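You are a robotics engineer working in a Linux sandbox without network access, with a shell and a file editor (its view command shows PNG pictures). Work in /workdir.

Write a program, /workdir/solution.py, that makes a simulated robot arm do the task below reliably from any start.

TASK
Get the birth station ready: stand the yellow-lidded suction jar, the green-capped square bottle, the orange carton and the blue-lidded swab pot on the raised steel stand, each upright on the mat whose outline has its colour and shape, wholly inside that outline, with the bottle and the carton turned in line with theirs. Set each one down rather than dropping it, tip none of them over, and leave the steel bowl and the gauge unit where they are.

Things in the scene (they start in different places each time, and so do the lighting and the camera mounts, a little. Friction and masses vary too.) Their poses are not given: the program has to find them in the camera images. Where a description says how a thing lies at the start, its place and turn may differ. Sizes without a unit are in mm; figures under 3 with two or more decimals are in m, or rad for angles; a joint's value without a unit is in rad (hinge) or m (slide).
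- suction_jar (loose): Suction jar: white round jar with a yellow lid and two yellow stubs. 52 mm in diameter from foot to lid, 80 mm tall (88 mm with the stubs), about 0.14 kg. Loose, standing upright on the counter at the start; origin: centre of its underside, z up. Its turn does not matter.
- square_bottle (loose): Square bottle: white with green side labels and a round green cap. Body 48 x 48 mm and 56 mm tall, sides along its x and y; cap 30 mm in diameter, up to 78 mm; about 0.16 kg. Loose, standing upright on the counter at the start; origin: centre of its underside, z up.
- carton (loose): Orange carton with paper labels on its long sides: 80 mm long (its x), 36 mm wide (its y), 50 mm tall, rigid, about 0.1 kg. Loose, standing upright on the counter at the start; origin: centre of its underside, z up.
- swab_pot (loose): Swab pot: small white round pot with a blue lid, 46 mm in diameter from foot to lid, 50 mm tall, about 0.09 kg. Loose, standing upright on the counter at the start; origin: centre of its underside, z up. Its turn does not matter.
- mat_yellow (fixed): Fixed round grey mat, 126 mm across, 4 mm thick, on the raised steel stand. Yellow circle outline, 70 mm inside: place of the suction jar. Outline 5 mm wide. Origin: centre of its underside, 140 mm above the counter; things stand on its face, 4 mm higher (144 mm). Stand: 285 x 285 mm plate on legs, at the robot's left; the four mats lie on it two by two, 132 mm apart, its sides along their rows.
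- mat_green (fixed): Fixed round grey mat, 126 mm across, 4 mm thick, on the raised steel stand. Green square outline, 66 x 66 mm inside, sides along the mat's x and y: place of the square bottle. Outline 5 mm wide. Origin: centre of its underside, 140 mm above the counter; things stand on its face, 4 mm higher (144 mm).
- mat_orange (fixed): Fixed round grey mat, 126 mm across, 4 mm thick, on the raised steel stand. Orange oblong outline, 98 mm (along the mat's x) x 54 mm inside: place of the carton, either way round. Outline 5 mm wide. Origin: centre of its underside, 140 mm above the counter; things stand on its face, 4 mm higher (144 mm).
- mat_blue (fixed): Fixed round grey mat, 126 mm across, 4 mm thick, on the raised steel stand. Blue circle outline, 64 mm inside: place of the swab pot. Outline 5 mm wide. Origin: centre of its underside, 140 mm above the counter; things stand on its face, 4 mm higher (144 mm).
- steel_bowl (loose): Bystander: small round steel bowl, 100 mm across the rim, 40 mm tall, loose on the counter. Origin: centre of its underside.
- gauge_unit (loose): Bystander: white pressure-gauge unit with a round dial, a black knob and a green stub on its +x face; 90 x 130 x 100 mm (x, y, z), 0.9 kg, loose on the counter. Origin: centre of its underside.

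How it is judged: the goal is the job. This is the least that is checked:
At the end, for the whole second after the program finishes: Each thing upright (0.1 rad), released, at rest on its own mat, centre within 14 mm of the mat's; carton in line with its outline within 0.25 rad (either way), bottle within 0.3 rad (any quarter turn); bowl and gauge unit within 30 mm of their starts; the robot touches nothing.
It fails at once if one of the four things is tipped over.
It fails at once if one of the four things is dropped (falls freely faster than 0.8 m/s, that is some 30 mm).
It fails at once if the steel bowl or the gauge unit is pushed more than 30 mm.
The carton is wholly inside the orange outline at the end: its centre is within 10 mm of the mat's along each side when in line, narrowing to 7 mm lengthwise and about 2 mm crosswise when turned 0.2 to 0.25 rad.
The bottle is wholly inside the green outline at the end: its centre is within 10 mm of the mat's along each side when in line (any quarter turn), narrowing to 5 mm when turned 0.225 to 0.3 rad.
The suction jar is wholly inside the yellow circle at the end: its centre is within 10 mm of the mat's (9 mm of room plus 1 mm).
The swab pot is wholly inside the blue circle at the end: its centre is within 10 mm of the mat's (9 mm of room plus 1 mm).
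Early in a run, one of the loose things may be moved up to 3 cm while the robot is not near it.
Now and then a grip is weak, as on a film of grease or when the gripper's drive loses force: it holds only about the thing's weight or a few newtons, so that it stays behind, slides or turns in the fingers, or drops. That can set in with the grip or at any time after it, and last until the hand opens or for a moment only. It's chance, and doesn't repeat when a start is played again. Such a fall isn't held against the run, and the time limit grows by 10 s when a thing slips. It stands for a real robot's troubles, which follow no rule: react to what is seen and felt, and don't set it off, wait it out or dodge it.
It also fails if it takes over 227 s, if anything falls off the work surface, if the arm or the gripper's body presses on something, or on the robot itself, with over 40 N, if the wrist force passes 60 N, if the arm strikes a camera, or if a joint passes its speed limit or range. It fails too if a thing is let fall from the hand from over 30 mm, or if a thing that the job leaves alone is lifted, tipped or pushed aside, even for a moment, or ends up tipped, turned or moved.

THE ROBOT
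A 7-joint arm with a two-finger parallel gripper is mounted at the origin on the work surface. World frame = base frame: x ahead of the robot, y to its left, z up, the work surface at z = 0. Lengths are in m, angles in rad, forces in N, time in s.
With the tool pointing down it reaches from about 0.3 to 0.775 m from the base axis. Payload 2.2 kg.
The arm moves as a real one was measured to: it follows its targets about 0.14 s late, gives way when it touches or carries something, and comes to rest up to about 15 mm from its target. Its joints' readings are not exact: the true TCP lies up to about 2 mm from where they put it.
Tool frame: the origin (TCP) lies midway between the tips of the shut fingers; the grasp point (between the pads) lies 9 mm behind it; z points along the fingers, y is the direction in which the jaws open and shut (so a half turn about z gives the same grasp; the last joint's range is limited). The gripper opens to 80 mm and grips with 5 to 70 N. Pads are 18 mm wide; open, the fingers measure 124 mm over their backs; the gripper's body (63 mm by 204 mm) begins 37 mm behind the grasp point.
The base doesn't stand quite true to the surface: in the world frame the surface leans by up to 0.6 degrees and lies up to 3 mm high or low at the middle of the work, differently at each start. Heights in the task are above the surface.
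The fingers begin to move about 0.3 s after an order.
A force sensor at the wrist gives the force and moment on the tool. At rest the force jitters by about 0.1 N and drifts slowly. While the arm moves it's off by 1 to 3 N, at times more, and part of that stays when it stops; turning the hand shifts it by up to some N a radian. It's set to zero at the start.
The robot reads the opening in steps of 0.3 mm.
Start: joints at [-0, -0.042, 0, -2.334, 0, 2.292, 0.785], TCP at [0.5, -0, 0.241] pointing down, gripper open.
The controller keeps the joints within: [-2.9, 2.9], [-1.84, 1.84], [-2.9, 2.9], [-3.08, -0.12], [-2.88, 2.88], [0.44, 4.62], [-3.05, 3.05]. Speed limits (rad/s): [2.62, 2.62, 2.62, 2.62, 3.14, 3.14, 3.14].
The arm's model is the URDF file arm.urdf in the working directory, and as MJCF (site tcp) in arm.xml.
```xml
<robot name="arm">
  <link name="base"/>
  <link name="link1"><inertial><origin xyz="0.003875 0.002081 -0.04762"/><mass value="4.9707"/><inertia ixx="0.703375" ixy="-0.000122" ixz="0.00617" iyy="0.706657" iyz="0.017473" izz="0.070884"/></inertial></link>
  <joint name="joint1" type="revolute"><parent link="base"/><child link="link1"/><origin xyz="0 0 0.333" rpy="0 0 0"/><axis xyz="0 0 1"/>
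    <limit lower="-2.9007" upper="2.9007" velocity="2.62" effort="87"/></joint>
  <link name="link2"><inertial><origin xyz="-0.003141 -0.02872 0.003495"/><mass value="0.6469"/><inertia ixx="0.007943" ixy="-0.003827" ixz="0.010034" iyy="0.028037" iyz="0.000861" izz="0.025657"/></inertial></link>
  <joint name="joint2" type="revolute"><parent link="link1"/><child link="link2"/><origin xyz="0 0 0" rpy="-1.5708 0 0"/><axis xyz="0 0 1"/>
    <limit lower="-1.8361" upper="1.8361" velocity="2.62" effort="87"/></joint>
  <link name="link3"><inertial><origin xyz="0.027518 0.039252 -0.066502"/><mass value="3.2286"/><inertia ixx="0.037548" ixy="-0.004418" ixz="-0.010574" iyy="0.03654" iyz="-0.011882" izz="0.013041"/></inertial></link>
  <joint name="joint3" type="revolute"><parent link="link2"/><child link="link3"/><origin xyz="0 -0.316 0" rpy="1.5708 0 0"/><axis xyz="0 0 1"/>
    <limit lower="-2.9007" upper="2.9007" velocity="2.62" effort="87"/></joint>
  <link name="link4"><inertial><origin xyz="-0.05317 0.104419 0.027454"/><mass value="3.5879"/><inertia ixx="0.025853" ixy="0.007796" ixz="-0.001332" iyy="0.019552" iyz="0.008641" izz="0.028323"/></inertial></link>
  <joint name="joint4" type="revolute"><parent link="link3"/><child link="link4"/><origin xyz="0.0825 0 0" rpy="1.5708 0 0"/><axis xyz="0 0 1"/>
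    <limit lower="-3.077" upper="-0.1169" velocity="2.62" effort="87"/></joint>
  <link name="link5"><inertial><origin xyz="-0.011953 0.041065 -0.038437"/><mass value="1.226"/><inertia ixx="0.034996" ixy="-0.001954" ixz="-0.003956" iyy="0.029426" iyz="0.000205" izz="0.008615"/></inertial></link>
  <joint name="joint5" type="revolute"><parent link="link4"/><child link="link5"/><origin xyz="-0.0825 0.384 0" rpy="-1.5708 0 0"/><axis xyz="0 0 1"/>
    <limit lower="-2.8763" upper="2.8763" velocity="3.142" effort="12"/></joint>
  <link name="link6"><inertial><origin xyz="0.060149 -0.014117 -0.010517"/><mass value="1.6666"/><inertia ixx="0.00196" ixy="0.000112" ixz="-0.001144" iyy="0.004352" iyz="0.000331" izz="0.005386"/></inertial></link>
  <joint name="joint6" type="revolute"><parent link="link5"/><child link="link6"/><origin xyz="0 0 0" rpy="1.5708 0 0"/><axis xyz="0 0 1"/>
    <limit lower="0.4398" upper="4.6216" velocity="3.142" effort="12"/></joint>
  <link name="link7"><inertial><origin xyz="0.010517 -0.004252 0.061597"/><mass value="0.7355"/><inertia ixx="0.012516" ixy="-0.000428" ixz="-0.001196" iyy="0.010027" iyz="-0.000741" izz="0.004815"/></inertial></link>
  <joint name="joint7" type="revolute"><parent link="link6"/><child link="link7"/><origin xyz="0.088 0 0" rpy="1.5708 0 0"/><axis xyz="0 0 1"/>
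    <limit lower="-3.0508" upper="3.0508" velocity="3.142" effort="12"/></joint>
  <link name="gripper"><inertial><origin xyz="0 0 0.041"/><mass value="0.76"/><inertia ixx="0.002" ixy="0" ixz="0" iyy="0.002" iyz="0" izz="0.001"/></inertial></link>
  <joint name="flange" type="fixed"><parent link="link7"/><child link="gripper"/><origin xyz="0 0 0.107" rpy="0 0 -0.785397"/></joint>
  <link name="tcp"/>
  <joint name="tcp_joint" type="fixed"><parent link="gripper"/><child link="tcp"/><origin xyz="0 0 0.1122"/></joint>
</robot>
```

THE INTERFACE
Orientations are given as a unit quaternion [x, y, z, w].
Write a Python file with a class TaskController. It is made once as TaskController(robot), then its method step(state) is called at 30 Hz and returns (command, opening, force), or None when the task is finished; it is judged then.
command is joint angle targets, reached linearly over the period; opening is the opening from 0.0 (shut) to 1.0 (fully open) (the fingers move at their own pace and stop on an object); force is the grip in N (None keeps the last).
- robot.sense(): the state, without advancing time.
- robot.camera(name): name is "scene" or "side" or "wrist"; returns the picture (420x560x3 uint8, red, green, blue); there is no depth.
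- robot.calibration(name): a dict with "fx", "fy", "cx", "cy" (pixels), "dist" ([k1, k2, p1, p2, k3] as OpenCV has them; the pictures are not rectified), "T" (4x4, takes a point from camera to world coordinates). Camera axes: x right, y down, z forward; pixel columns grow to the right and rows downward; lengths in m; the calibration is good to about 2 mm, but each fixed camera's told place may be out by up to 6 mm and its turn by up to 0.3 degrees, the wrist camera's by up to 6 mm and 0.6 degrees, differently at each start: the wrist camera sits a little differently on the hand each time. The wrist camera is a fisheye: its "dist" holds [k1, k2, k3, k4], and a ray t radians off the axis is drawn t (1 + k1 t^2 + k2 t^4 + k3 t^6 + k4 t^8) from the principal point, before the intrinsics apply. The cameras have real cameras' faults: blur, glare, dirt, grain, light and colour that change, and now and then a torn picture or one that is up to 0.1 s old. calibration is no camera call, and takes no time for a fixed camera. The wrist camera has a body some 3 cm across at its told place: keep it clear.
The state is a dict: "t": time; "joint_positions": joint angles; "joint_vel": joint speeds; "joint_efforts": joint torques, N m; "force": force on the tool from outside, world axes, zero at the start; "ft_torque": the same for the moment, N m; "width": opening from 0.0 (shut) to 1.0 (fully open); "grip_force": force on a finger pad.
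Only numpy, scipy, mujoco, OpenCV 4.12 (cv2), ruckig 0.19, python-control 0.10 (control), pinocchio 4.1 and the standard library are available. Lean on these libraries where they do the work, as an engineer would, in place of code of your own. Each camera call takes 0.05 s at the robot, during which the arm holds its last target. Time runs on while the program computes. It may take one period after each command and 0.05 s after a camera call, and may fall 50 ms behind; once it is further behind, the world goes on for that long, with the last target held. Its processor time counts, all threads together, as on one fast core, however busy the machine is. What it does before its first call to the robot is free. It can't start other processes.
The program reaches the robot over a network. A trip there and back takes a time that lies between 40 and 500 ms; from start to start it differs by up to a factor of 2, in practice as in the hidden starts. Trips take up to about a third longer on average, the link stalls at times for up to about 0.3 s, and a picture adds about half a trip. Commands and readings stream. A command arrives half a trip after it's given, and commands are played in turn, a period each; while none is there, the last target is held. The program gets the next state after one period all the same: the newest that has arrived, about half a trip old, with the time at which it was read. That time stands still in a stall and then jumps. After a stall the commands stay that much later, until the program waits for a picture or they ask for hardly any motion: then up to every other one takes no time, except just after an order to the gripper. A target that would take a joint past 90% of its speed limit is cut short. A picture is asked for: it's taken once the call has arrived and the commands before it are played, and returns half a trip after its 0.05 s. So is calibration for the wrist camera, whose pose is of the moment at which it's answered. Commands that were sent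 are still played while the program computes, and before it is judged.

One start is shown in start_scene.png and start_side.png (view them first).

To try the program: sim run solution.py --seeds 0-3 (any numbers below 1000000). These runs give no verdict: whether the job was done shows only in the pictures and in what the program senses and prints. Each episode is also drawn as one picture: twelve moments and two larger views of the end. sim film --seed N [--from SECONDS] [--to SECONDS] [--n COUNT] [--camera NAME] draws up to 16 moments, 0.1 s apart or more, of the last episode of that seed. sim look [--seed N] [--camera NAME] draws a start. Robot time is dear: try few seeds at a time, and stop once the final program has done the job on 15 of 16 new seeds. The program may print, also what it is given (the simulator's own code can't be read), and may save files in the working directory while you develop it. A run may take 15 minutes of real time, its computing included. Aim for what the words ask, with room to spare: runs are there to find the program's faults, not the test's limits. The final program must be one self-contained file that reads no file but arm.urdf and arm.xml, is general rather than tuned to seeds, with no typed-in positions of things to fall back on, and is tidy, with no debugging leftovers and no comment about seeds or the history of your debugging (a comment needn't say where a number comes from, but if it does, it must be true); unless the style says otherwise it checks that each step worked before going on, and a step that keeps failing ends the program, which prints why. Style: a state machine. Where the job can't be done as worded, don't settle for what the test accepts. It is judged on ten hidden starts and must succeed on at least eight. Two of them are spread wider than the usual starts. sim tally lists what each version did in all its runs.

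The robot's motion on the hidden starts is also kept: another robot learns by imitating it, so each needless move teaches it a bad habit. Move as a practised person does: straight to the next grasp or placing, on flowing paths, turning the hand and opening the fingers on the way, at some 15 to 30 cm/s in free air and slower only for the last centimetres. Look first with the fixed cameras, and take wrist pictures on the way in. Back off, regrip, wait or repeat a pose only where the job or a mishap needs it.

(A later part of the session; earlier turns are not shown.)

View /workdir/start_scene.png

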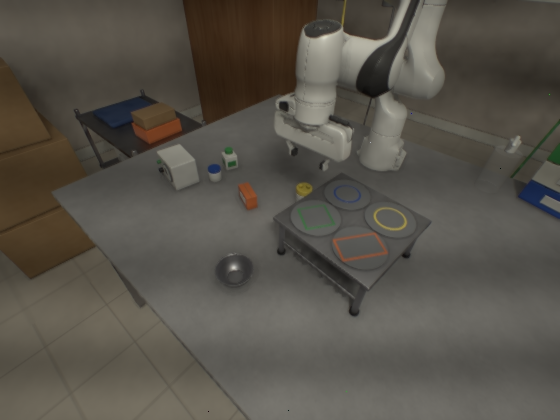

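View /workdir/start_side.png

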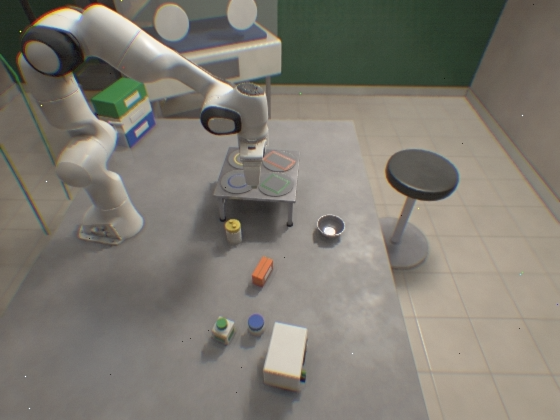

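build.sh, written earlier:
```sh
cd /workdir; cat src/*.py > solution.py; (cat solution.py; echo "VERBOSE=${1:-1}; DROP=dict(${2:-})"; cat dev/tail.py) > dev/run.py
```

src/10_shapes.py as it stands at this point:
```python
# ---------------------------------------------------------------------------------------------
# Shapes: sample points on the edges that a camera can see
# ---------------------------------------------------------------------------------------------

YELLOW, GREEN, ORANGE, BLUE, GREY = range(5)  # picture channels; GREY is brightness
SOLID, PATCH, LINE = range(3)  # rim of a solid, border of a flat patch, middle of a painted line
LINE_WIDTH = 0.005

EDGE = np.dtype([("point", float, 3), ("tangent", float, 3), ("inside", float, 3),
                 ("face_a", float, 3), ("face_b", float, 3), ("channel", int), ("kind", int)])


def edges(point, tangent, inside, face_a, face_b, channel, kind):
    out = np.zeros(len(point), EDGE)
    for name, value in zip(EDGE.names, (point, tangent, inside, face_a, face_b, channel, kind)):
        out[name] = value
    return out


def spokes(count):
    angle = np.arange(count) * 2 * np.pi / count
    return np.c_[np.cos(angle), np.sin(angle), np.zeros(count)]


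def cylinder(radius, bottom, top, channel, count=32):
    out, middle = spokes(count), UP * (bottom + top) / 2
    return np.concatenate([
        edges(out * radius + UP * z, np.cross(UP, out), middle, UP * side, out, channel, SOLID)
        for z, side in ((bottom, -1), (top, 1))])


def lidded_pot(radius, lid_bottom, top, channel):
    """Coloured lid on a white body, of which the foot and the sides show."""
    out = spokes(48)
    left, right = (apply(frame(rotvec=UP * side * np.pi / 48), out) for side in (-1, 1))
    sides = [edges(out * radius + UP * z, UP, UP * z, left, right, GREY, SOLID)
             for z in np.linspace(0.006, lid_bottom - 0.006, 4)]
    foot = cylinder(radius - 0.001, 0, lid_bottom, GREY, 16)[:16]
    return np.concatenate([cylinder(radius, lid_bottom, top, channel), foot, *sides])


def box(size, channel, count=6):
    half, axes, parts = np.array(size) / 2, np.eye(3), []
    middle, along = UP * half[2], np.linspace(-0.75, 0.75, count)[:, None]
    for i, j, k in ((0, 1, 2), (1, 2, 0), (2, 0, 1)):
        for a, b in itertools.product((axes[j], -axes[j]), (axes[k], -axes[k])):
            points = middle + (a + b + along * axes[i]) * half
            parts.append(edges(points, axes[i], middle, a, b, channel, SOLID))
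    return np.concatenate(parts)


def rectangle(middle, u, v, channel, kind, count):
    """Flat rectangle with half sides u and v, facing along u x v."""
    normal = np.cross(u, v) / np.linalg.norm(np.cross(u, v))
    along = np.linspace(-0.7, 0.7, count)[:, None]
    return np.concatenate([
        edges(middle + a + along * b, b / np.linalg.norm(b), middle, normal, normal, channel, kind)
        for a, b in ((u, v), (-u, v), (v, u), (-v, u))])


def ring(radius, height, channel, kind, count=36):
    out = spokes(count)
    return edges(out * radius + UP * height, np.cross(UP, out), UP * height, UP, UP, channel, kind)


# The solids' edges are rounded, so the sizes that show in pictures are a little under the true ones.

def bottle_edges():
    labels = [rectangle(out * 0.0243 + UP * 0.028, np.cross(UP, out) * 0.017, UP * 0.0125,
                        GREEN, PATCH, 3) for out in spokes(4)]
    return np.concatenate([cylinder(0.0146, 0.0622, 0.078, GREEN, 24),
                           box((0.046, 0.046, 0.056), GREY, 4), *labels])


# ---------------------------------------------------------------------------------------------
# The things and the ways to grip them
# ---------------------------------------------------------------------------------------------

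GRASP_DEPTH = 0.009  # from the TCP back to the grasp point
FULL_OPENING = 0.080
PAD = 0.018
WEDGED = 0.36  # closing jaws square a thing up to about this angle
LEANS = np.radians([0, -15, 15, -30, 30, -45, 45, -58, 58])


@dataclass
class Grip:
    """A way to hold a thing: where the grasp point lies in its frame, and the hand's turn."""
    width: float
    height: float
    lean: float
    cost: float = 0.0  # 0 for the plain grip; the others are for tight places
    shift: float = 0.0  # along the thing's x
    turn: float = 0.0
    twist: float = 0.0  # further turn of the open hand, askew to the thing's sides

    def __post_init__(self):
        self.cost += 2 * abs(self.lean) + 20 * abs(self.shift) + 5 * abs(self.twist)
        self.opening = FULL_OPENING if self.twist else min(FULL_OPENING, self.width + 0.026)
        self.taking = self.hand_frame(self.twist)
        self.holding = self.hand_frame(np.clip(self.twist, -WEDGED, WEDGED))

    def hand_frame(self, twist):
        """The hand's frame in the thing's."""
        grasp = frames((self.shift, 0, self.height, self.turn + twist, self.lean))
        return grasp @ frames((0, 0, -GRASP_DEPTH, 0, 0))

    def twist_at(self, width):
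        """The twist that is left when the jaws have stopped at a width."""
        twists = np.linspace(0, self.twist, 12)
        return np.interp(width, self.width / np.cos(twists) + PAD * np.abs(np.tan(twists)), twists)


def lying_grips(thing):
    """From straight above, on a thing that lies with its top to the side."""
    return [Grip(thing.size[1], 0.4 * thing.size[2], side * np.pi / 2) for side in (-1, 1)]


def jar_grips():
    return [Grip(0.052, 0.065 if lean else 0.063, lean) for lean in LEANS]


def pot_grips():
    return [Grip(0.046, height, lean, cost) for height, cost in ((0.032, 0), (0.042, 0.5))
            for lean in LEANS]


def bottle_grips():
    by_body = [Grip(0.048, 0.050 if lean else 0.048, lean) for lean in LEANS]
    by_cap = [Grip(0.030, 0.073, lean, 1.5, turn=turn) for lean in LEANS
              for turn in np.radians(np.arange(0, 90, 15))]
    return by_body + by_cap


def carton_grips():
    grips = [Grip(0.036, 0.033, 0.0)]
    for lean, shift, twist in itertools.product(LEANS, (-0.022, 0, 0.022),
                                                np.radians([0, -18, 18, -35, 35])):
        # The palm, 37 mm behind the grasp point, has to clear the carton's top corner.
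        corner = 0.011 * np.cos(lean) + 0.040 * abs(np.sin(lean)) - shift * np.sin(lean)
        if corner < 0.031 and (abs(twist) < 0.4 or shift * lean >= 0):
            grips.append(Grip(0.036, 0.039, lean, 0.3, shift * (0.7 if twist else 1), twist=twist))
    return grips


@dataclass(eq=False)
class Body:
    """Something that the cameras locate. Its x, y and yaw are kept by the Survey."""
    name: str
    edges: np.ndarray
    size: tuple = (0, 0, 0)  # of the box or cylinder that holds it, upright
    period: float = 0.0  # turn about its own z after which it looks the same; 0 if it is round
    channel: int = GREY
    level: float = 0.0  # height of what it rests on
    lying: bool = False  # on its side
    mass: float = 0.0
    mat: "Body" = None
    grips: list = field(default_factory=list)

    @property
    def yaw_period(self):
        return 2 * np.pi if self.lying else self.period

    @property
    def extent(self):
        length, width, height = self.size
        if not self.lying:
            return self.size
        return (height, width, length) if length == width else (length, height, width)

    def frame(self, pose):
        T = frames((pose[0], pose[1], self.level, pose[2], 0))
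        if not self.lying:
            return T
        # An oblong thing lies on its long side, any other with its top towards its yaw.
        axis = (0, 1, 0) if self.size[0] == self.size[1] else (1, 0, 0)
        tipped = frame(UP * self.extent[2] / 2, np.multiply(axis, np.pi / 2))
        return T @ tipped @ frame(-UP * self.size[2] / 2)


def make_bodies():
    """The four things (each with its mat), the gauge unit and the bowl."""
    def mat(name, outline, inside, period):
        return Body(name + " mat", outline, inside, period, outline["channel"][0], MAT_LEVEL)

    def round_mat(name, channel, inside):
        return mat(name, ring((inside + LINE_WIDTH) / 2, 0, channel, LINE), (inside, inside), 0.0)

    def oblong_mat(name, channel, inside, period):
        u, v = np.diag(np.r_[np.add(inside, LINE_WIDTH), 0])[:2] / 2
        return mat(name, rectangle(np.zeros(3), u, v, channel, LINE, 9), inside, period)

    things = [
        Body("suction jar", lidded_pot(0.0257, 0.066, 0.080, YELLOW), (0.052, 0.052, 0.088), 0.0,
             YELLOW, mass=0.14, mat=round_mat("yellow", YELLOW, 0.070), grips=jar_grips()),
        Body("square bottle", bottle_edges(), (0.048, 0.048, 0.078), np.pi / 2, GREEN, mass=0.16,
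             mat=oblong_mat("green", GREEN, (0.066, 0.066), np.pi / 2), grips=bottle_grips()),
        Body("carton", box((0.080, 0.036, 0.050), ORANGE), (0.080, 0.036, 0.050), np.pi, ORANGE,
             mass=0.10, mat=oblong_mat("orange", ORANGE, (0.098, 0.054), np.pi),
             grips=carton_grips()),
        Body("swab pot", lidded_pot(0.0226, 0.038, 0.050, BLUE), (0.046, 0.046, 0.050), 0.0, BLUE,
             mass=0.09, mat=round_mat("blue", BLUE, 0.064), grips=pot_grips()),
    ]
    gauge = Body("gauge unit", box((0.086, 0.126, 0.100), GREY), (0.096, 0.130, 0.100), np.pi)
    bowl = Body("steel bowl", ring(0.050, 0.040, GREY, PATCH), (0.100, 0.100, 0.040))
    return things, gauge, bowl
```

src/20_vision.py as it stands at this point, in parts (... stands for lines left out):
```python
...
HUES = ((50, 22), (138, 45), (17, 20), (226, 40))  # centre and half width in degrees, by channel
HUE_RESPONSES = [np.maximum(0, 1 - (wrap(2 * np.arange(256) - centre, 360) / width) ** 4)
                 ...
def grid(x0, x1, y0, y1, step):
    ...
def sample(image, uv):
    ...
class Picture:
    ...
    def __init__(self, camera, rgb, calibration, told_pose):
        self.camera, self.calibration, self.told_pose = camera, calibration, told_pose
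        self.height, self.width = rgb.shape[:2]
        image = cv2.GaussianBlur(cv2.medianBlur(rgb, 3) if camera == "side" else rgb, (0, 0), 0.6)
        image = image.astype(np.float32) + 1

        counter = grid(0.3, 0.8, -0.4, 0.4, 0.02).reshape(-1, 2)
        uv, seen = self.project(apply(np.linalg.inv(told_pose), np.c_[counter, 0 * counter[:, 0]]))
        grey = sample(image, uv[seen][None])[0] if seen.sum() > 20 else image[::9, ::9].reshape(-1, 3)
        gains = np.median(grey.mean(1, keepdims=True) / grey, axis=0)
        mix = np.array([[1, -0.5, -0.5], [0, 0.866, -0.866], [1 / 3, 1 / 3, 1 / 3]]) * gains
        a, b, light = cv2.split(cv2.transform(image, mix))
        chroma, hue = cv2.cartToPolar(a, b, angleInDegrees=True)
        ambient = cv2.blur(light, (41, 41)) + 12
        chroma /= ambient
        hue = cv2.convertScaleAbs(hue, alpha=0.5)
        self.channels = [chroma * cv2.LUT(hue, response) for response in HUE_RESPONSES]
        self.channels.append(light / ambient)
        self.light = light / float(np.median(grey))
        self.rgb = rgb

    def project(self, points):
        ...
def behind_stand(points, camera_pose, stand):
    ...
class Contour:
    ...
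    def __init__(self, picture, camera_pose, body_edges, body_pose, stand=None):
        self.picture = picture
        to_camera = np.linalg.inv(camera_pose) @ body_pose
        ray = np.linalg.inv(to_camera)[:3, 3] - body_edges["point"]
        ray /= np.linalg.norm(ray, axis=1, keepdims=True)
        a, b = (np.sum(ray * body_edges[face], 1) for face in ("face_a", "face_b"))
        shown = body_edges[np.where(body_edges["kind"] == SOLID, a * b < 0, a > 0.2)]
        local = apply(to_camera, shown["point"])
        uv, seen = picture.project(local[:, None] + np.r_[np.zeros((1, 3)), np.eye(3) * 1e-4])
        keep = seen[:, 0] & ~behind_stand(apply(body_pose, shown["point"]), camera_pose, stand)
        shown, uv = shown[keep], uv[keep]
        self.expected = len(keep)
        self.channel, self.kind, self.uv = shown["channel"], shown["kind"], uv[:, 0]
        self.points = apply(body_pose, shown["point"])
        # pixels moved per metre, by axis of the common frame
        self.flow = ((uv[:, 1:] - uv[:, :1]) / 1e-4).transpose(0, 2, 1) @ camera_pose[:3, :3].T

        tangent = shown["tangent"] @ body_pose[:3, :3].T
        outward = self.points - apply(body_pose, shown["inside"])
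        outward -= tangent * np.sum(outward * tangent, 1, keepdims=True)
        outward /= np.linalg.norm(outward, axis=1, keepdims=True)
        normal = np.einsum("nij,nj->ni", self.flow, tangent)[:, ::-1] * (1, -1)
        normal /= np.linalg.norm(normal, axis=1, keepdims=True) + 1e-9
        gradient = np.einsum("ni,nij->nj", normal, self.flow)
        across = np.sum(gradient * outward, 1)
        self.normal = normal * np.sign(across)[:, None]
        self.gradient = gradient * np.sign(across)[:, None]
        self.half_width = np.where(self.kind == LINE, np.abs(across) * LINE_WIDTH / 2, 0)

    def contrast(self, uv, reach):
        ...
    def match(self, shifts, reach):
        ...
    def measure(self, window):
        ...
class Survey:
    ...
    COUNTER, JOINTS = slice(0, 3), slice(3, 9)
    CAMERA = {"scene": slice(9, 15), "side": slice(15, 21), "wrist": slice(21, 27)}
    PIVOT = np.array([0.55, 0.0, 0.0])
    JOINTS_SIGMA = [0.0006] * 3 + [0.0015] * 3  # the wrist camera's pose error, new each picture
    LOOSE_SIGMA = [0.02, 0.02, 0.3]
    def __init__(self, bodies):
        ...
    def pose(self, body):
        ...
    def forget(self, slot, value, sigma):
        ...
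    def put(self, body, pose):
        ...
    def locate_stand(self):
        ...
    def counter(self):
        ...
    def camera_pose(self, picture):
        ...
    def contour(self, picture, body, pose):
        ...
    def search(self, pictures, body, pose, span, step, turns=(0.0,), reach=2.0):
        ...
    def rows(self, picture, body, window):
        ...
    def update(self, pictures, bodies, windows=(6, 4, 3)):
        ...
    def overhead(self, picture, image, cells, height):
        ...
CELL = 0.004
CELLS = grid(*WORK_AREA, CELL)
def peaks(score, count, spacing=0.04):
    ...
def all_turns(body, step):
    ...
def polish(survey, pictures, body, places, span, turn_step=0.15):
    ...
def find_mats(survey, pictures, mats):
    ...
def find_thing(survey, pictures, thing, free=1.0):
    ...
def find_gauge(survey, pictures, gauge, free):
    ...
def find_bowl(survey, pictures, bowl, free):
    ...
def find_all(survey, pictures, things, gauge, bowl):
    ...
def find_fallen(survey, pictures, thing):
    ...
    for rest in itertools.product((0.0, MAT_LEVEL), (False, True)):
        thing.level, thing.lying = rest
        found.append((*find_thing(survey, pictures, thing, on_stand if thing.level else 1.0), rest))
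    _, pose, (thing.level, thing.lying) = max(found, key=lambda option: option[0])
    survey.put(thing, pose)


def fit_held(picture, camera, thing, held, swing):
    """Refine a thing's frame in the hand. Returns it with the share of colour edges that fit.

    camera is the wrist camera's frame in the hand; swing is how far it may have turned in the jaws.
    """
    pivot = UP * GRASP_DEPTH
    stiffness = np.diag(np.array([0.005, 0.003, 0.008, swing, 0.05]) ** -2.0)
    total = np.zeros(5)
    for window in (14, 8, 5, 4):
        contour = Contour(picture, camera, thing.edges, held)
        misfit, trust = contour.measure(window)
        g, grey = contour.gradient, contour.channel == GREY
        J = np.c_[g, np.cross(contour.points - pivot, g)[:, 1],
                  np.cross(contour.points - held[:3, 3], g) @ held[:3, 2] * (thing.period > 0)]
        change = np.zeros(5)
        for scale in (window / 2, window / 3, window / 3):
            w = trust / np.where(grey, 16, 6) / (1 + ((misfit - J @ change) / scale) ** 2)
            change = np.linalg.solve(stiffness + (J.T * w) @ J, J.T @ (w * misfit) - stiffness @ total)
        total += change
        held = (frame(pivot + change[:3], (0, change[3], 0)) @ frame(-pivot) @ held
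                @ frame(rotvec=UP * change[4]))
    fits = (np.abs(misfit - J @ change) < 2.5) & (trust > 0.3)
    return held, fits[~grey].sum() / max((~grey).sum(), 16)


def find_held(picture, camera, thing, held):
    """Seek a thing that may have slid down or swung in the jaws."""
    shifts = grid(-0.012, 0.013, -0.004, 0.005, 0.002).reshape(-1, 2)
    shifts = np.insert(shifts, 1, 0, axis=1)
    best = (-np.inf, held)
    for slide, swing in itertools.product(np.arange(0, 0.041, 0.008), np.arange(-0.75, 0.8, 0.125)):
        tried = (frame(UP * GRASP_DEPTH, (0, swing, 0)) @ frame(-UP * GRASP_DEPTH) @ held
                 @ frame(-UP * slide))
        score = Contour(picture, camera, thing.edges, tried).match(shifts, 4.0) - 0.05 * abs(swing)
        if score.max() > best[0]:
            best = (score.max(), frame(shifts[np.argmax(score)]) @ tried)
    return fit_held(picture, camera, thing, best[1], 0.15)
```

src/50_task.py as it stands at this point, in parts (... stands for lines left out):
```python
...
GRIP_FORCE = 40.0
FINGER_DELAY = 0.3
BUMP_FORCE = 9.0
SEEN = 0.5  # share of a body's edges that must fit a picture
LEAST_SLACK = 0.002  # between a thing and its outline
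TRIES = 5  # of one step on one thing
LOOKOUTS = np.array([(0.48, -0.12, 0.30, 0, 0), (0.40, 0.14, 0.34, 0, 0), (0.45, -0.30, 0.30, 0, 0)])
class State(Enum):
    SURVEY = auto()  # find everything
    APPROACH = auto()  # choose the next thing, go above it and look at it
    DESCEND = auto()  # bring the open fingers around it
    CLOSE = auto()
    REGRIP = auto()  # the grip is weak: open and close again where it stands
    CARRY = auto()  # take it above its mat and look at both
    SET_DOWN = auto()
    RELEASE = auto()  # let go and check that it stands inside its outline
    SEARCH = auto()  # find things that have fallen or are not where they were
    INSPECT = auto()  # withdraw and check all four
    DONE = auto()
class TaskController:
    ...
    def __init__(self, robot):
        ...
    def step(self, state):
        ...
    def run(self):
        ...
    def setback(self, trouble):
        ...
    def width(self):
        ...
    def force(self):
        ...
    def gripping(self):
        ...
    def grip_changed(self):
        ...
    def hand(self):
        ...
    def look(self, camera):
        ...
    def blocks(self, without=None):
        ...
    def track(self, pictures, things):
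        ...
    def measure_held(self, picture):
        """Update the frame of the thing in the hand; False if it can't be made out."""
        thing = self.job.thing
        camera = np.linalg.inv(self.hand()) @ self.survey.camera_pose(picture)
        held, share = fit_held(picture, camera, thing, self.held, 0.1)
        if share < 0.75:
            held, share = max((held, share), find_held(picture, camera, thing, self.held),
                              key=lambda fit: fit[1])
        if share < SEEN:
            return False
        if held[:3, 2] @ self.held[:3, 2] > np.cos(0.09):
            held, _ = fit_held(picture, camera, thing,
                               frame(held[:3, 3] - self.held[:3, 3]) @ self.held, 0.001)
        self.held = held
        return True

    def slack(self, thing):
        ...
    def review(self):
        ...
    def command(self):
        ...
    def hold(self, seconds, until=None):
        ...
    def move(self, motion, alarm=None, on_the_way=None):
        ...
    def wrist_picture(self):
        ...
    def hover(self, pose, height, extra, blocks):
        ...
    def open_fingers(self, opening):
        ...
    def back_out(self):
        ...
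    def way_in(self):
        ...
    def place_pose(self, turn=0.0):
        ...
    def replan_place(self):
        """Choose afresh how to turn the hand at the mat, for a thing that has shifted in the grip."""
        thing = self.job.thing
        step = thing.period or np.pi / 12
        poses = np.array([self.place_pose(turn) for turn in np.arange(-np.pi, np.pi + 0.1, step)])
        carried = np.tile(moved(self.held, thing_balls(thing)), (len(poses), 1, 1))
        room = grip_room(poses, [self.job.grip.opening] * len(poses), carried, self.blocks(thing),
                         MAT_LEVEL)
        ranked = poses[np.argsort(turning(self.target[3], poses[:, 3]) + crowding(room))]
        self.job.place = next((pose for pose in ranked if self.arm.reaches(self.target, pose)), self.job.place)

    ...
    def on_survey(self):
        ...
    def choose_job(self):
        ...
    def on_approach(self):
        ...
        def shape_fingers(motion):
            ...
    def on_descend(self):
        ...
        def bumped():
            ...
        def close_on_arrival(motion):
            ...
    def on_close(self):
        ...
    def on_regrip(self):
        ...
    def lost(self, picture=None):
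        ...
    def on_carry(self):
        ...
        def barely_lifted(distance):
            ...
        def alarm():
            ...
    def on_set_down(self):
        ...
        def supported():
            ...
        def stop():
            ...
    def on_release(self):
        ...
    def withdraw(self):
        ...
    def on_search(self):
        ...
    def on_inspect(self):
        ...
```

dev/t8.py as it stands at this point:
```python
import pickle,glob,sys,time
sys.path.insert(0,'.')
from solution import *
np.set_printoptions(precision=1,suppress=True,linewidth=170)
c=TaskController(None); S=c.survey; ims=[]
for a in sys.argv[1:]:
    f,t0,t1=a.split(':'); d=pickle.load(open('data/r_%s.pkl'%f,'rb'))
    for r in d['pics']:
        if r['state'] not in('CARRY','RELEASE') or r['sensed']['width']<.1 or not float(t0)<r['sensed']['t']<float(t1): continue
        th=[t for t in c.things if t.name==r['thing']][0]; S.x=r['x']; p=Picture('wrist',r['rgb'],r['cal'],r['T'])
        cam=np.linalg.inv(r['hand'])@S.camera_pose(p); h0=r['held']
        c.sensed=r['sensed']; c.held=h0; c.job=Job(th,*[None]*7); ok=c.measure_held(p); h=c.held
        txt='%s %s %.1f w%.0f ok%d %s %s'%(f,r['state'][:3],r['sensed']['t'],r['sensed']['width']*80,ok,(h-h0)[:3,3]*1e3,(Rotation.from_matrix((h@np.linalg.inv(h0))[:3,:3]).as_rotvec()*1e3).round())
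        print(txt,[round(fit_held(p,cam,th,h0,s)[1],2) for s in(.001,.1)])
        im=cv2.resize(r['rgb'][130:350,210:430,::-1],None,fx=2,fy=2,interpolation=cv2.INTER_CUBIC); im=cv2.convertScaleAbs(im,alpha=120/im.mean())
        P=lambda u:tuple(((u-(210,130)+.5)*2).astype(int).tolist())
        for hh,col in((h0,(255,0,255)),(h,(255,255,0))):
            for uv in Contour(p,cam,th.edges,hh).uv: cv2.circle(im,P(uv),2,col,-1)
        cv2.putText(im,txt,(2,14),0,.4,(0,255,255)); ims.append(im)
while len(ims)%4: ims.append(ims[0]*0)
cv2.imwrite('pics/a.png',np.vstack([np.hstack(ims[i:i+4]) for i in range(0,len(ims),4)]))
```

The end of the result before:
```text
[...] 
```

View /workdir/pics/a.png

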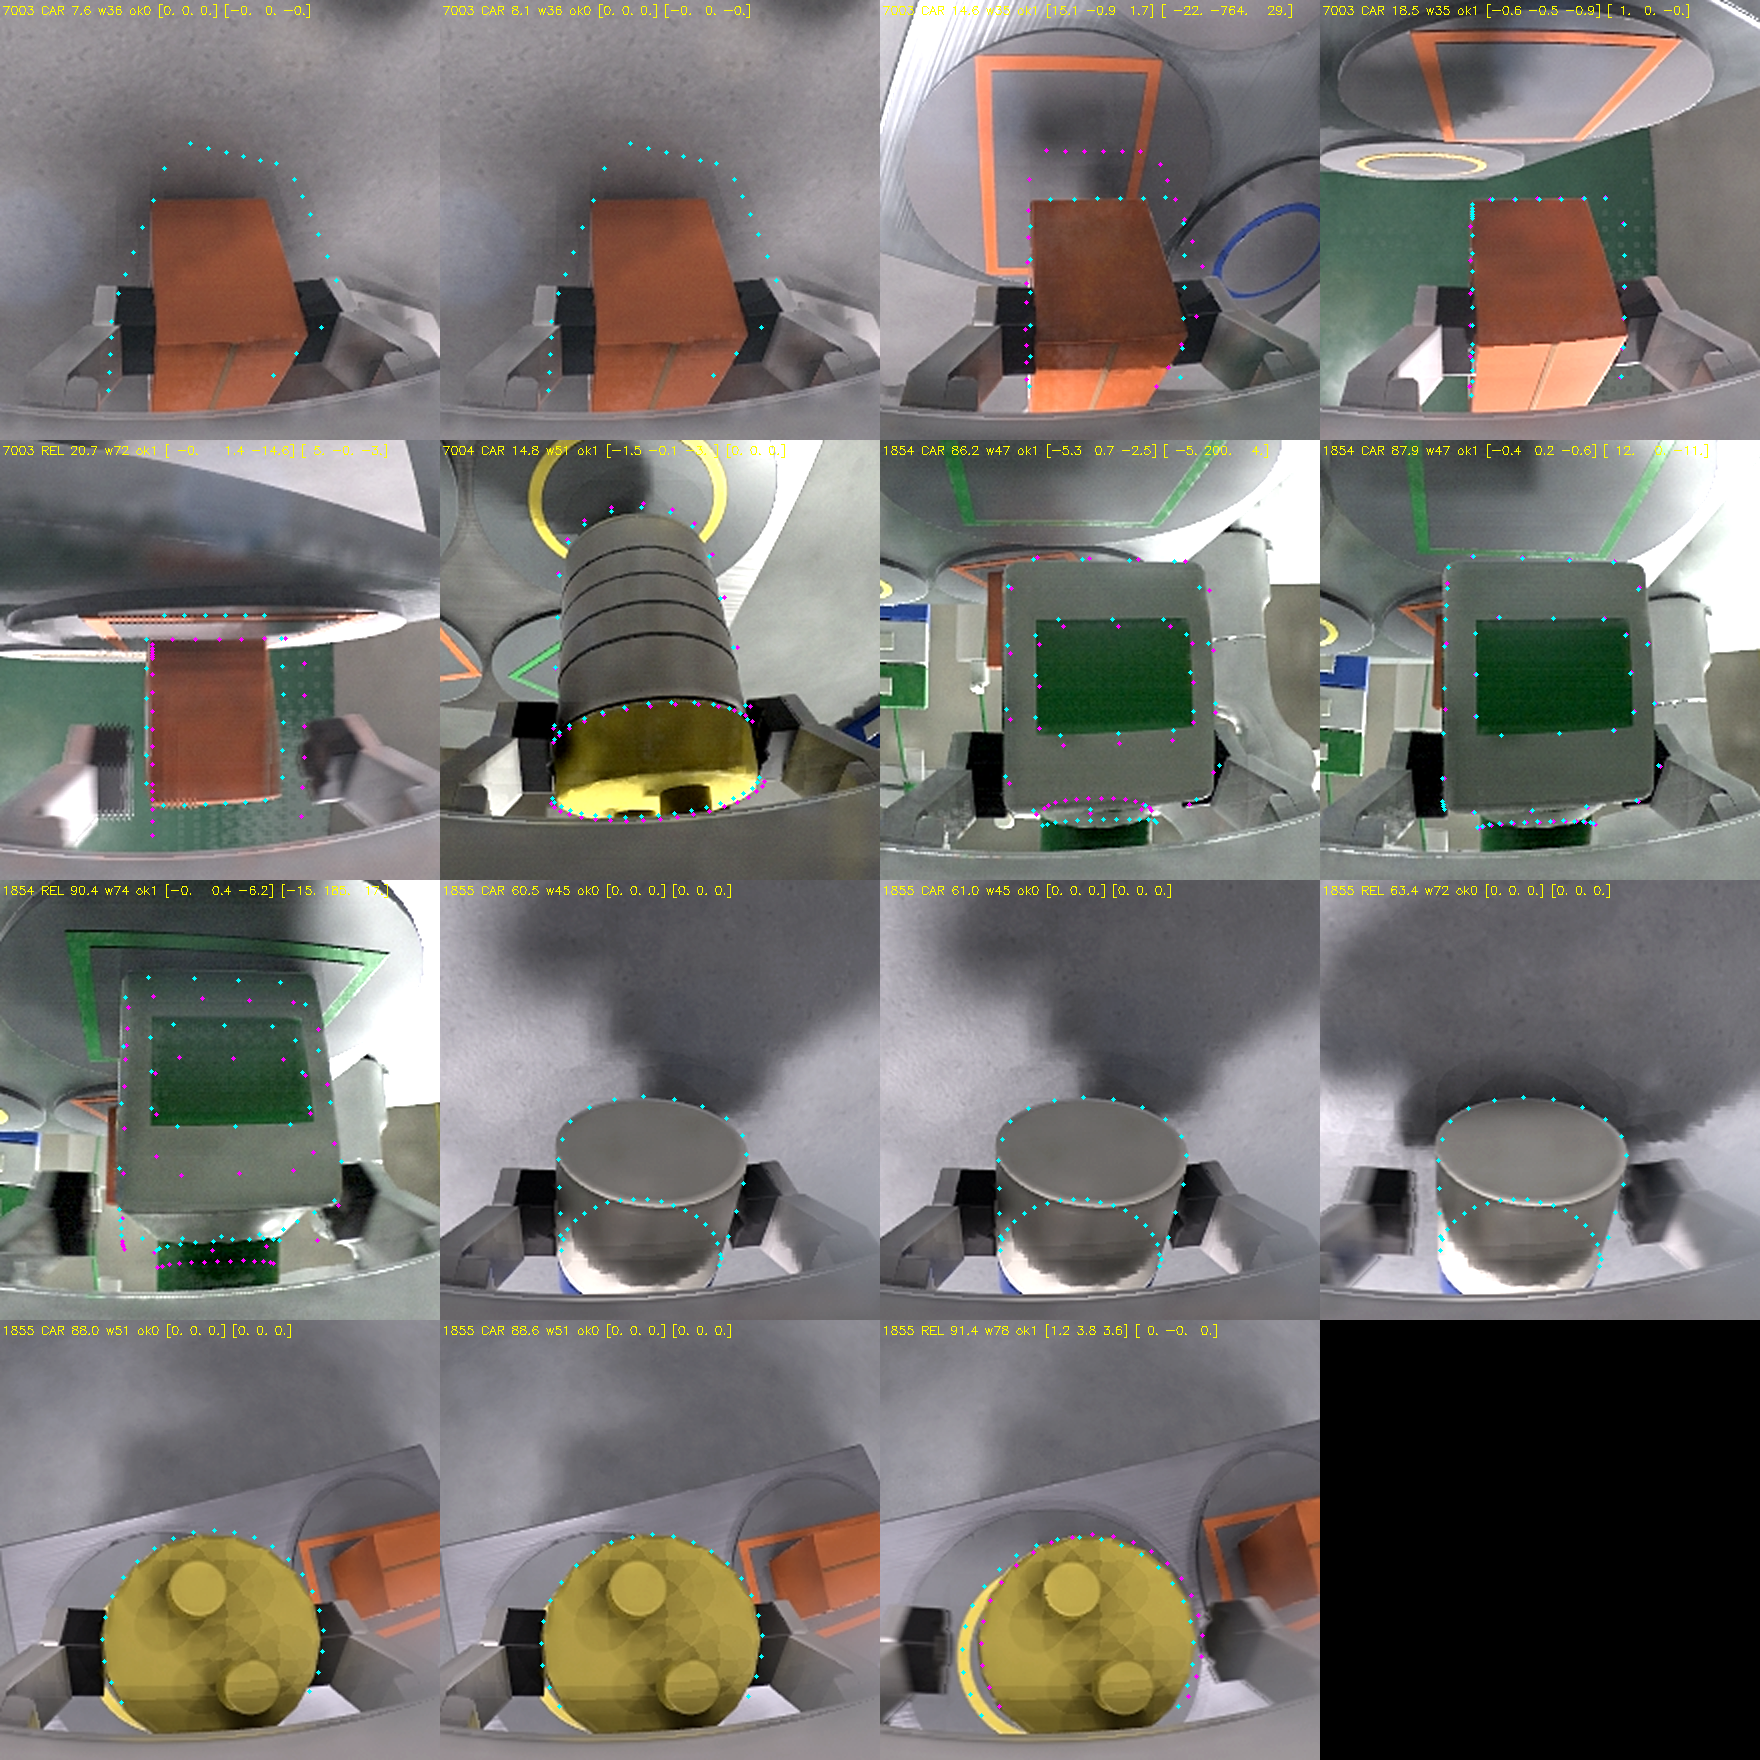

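```bash
cd /workdir; export OMP_NUM_THREADS=1; python - <<'E'
exec(open('dev/sub.py').read())
sub('src/10_shapes.py',('''SOLID, PATCH, LINE = range(3)  # rim of a solid, border of a flat patch, middle of a painted line
''','''# Kinds of edge: a solid's silhouette, a patch's border, a painted line, a fold seen from close by.
SOLID, PATCH, LINE, FOLD = range(4)
'''),
("def box(size, channel, count=6):","def box(size, channel, count=6, kind=SOLID):"),("middle, a, b, channel, SOLID))","middle, a, b, channel, kind))"),
('''    return np.concatenate([cylinder(0.0146, 0.0622, 0.078, GREEN, 24),
                           box((0.046, 0.046, 0.056), GREY, 4), *labels])
''','''    cap = cylinder(0.0146, 0.0622, 0.078, GREEN, 24)
    cap["kind"][:24], cap["face_a"][:24] = PATCH, 0.55 * spokes(24) + 0.83 * UP  # on the shoulder
    return np.concatenate([cap, box((0.047, 0.047, 0.056), GREY, 4), *labels])


def carton_edges():
    size = (0.080, 0.036, 0.050)
    return np.concatenate([box(size, ORANGE), box(size, GREY, kind=FOLD)])
'''),('Body("carton", box((0.080, 0.036, 0.050), ORANGE),','Body("carton", carton_edges(),'))
s=open('src/20_vision.py').read()
a=s.index('        grey = sample(image'); b=s.index('        gains =')
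s=s[:a]+'''        grey = np.r_[sample(image, uv[None])[0, seen], image[::40, ::40].reshape(-1, 3)]
        tint = grey.min(1) / grey.max(1)
        grey = grey[tint >= min(0.6, np.percentile(tint, 75))]
'''+s[b:]
a=s.index('        ray /= np.linalg'); b=s.index('        local = apply(to_camera')
s=s[:a]+'''        distance = np.linalg.norm(ray, axis=1)
        a, b = (np.sum(ray * body_edges[face], 1) / distance for face in ("face_a", "face_b"))
        kind = body_edges["kind"]
        facing = (np.minimum(a, b) > 0.15) & ((kind != FOLD) | (distance < 0.13))
        shown = body_edges[np.where(kind == SOLID, a * b < 0, facing)]
'''+s[b:]
a=s.index('def fit_held'); 
s=s[:a]+'''def fit_held(picture, camera, thing, held, swing):
    """Refine a thing's frame in the hand. Returns it with the share of its edges that fit.

    camera is the wrist camera's frame in the hand; swing is how far it may have turned in the jaws.
    """
    pivot = UP * GRASP_DEPTH
    stiffness = np.diag(np.array([0.008, 0.003, 0.008, swing, 0.05]) ** -2.0)
    total = np.zeros(5)
    for window in (10, 7, 5, 4):
        contour = Contour(picture, camera, thing.edges, held)
        misfit, trust = contour.measure(window)
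        g, weight = contour.gradient, np.where(contour.channel == GREY, 0.6, 1.0)
        J = np.c_[g, np.cross(contour.points - pivot, g)[:, 1],
                  np.cross(contour.points - held[:3, 3], g) @ held[:3, 2] * (thing.period > 0)]
        change = np.zeros(5)
        for scale in (window / 2, window / 3, window / 3):
            w = weight * trust / 5 / (1 + ((misfit - J @ change) / scale) ** 2)
            change = np.linalg.solve(stiffness + (J.T * w) @ J, J.T @ (w * misfit) - stiffness @ total)
        total += change
        held = (frame(pivot + change[:3], (0, change[3], 0)) @ frame(-pivot) @ held
                @ frame(rotvec=UP * change[4]))
    fits = np.minimum(2 * trust, 1) / (1 + ((misfit - J @ change) / 2.5) ** 4)
    return held, weight @ fits / max(weight.sum(), 16)


def find_held(picture, camera, thing, held):
    """The frame and fit of a thing in the hand that was last at held, but may have slid or swung.

    It is taken to have moved only if that explains the picture clearly better.
    """
    best, best_share = fit_held(picture, camera, thing, held, 0.001)
    if best_share > 0.85:
        return best, best_share
    pivot, down = UP * GRASP_DEPTH, -held[:3, 2]
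    x, _, z = apply(held, UP[None] * 0.4 * thing.size[2])[0] - pivot
    hanging = np.arctan2(x * down[2] - z * down[0], x * down[0] + z * down[2]) * -1
    hanging = np.clip(hanging, -0.9, 0.9) * (thing.size[0] > thing.size[1])
    swings = np.arange(round(min(hanging, 0) / 0.15) - 2, round(max(hanging, 0) / 0.15) + 3) * 0.15
    shifts = np.insert(grid(-0.006, 0.007, -0.006, 0.007, 0.002).reshape(-1, 2), 1, 0, axis=1)
    guesses = []
    for swing, along, slide in itertools.product(swings, (-0.013, 0, 0.013), (0, 0.013, 0.026)):
        tried = frame(pivot, (0, swing, 0)) @ frame(-pivot) @ held
        tried[:3, 3] += along * np.cross(down, (0, 1, 0)) + slide * down
        score = Contour(picture, camera, thing.edges, tried).match(shifts, 3.0)
        guesses.append((score.max() - 0.15 * abs(swing), frame(shifts[np.argmax(score)]) @ tried))
    best_worth = best_share + 0.05
    for _, guess in sorted(guesses, key=lambda guess: -guess[0])[:5]:
        swung = guess[:3, 2] @ held[:3, 2] < 0.999
        found, share = fit_held(picture, camera, thing, guess, 0.08 if swung else 0.001)
        worth = share - swung * (0.08 + 0.1 * np.linalg.norm(found[:3, 2] - held[:3, 2]))
        if worth > best_worth:
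            best, best_share, best_worth = found, share, worth
    return best, best_share


'''
s=s.replace('''np.arctan2(x * down[2] - z * down[0], x * down[0] + z * down[2]) * -1''','''np.arctan2(z * down[0] - x * down[2], x * down[0] + z * down[2])  # swing to hang free''')
open('src/20_vision.py','w').write(s)
s=open('src/50_task.py').read()
a=s.index('        held, share = fit_held'); b=s.index('    def slack')
s=s[:a]+'''        held, share = find_held(picture, camera, thing, self.held)
        if share >= SEEN:
            self.held = held
        return share >= SEEN

'''+s[b:]
open('src/50_task.py','w').write(s)
sub('src/50_task.py',('''        thing = self.job.thing
        camera = np''','''        thing = self.job.thing
        if not self.job.to_mat:
            return True  # it is looked at afresh where it is put down
        camera = np'''))
sub('dev/t8.py',("Job(th,*[None]*7)","Job(th,*[True]*7)"),("print(txt,[round(fit_held(p,cam,th,h0,s)[1],2) for s in(.001,.1)])","t0_=time.process_time(); sh=find_held(p,cam,th,h0)[1]; print(txt,th.name,'%.2f %.2f  cpu %.2f'%(fit_held(p,cam,th,h0,.001)[1],sh,time.process_time()-t0_))"),("for i in range(0,len(ims),4)","for i in range(0,min(len(ims),16),4)"))
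E
sh dev/build.sh 0; python dev/t8.py 7003:0:21 7004:0:19 1854:80:91 1855:85:92 19760:0:17
```

View /workdir/pics/a.png

```text
7003 CAR 7.6 w36 ok0 [0. 0. 0.] [-0.  0. -0.] carton 0.13 0.48  cpu 0.09
7003 CAR 8.1 w36 ok0 [0. 0. 0.] [-0.  0. -0.] carton 0.13 0.48  cpu 0.08
7003 CAR 14.6 w35 ok1 [-17.1  -1.9  -5.2] [-10.  -0.  39.] carton 0.42 0.85  cpu 0.08
7003 CAR 18.5 w35 ok1 [-4.1 -0.7 -8.4] [ 1. -0. -1.] carton 0.70 0.79  cpu 0.09
7003 REL 20.7 w72 ok1 [ -0.1   1.1 -14.8] [-0. -0.  0.] carton 0.49 0.83  cpu 0.09
7004 CAR 14.8 w51 ok1 [-1.6 -0.1 -3.1] [0. 0. 0.] suction jar 0.76 0.76  cpu 0.06
7004 REL 17.4 w78 ok1 [-0.4 -0.3 -0.1] [0. 0. 0.] suction jar 0.79 0.79  cpu 0.06
1854 CAR 86.2 w47 ok1 [1.8 1.2 0.9] [ 7.  0. -4.] square bottle 0.78 0.78  cpu 0.06
1854 CAR 87.9 w47 ok1 [-1.2 -0.5 -2.1] [-7. -0.  6.] square bottle 0.72 0.72  cpu 0.06
1854 REL 90.4 w74 ok1 [ 9.3  1.5 -1.6] [ 4. -0. -4.] square bottle 0.35 0.75  cpu 0.06
1855 CAR 88.0 w51 ok1 [-1.6  0.3 -1.1] [0. 0. 0.] suction jar 0.99 0.99  cpu 0.01
1855 CAR 88.6 w51 ok1 [-0.9 -0.1 -1.9] [0. 0. 0.] suction jar 0.99 0.99  cpu 0.01
1855 REL 91.4 w78 ok1 [-1.4  0.7 -2.3] [ 0. -0.  0.] suction jar 0.94 0.94  cpu 0.01
19760 CAR 12.3 w45 ok1 [  6.2  -2.5 -27.9] [   1. -138.    4.] carton 0.25 0.58  cpu 0.09
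19760 CAR 13.9 w45 ok0 [0. 0. 0.] [ 0. -0.  0.] carton 0.26 0.45  cpu 0.08
19760 CAR 14.4 w45 ok0 [0. 0. 0.] [ 0. -0.  0.] carton 0.21 0.33  cpu 0.08
19760 REL 16.5 w71 ok1 [ 13.8  -0.9 -14.9] [   1. -120.    8.] carton 0.24 0.57  cpu 0.08
```

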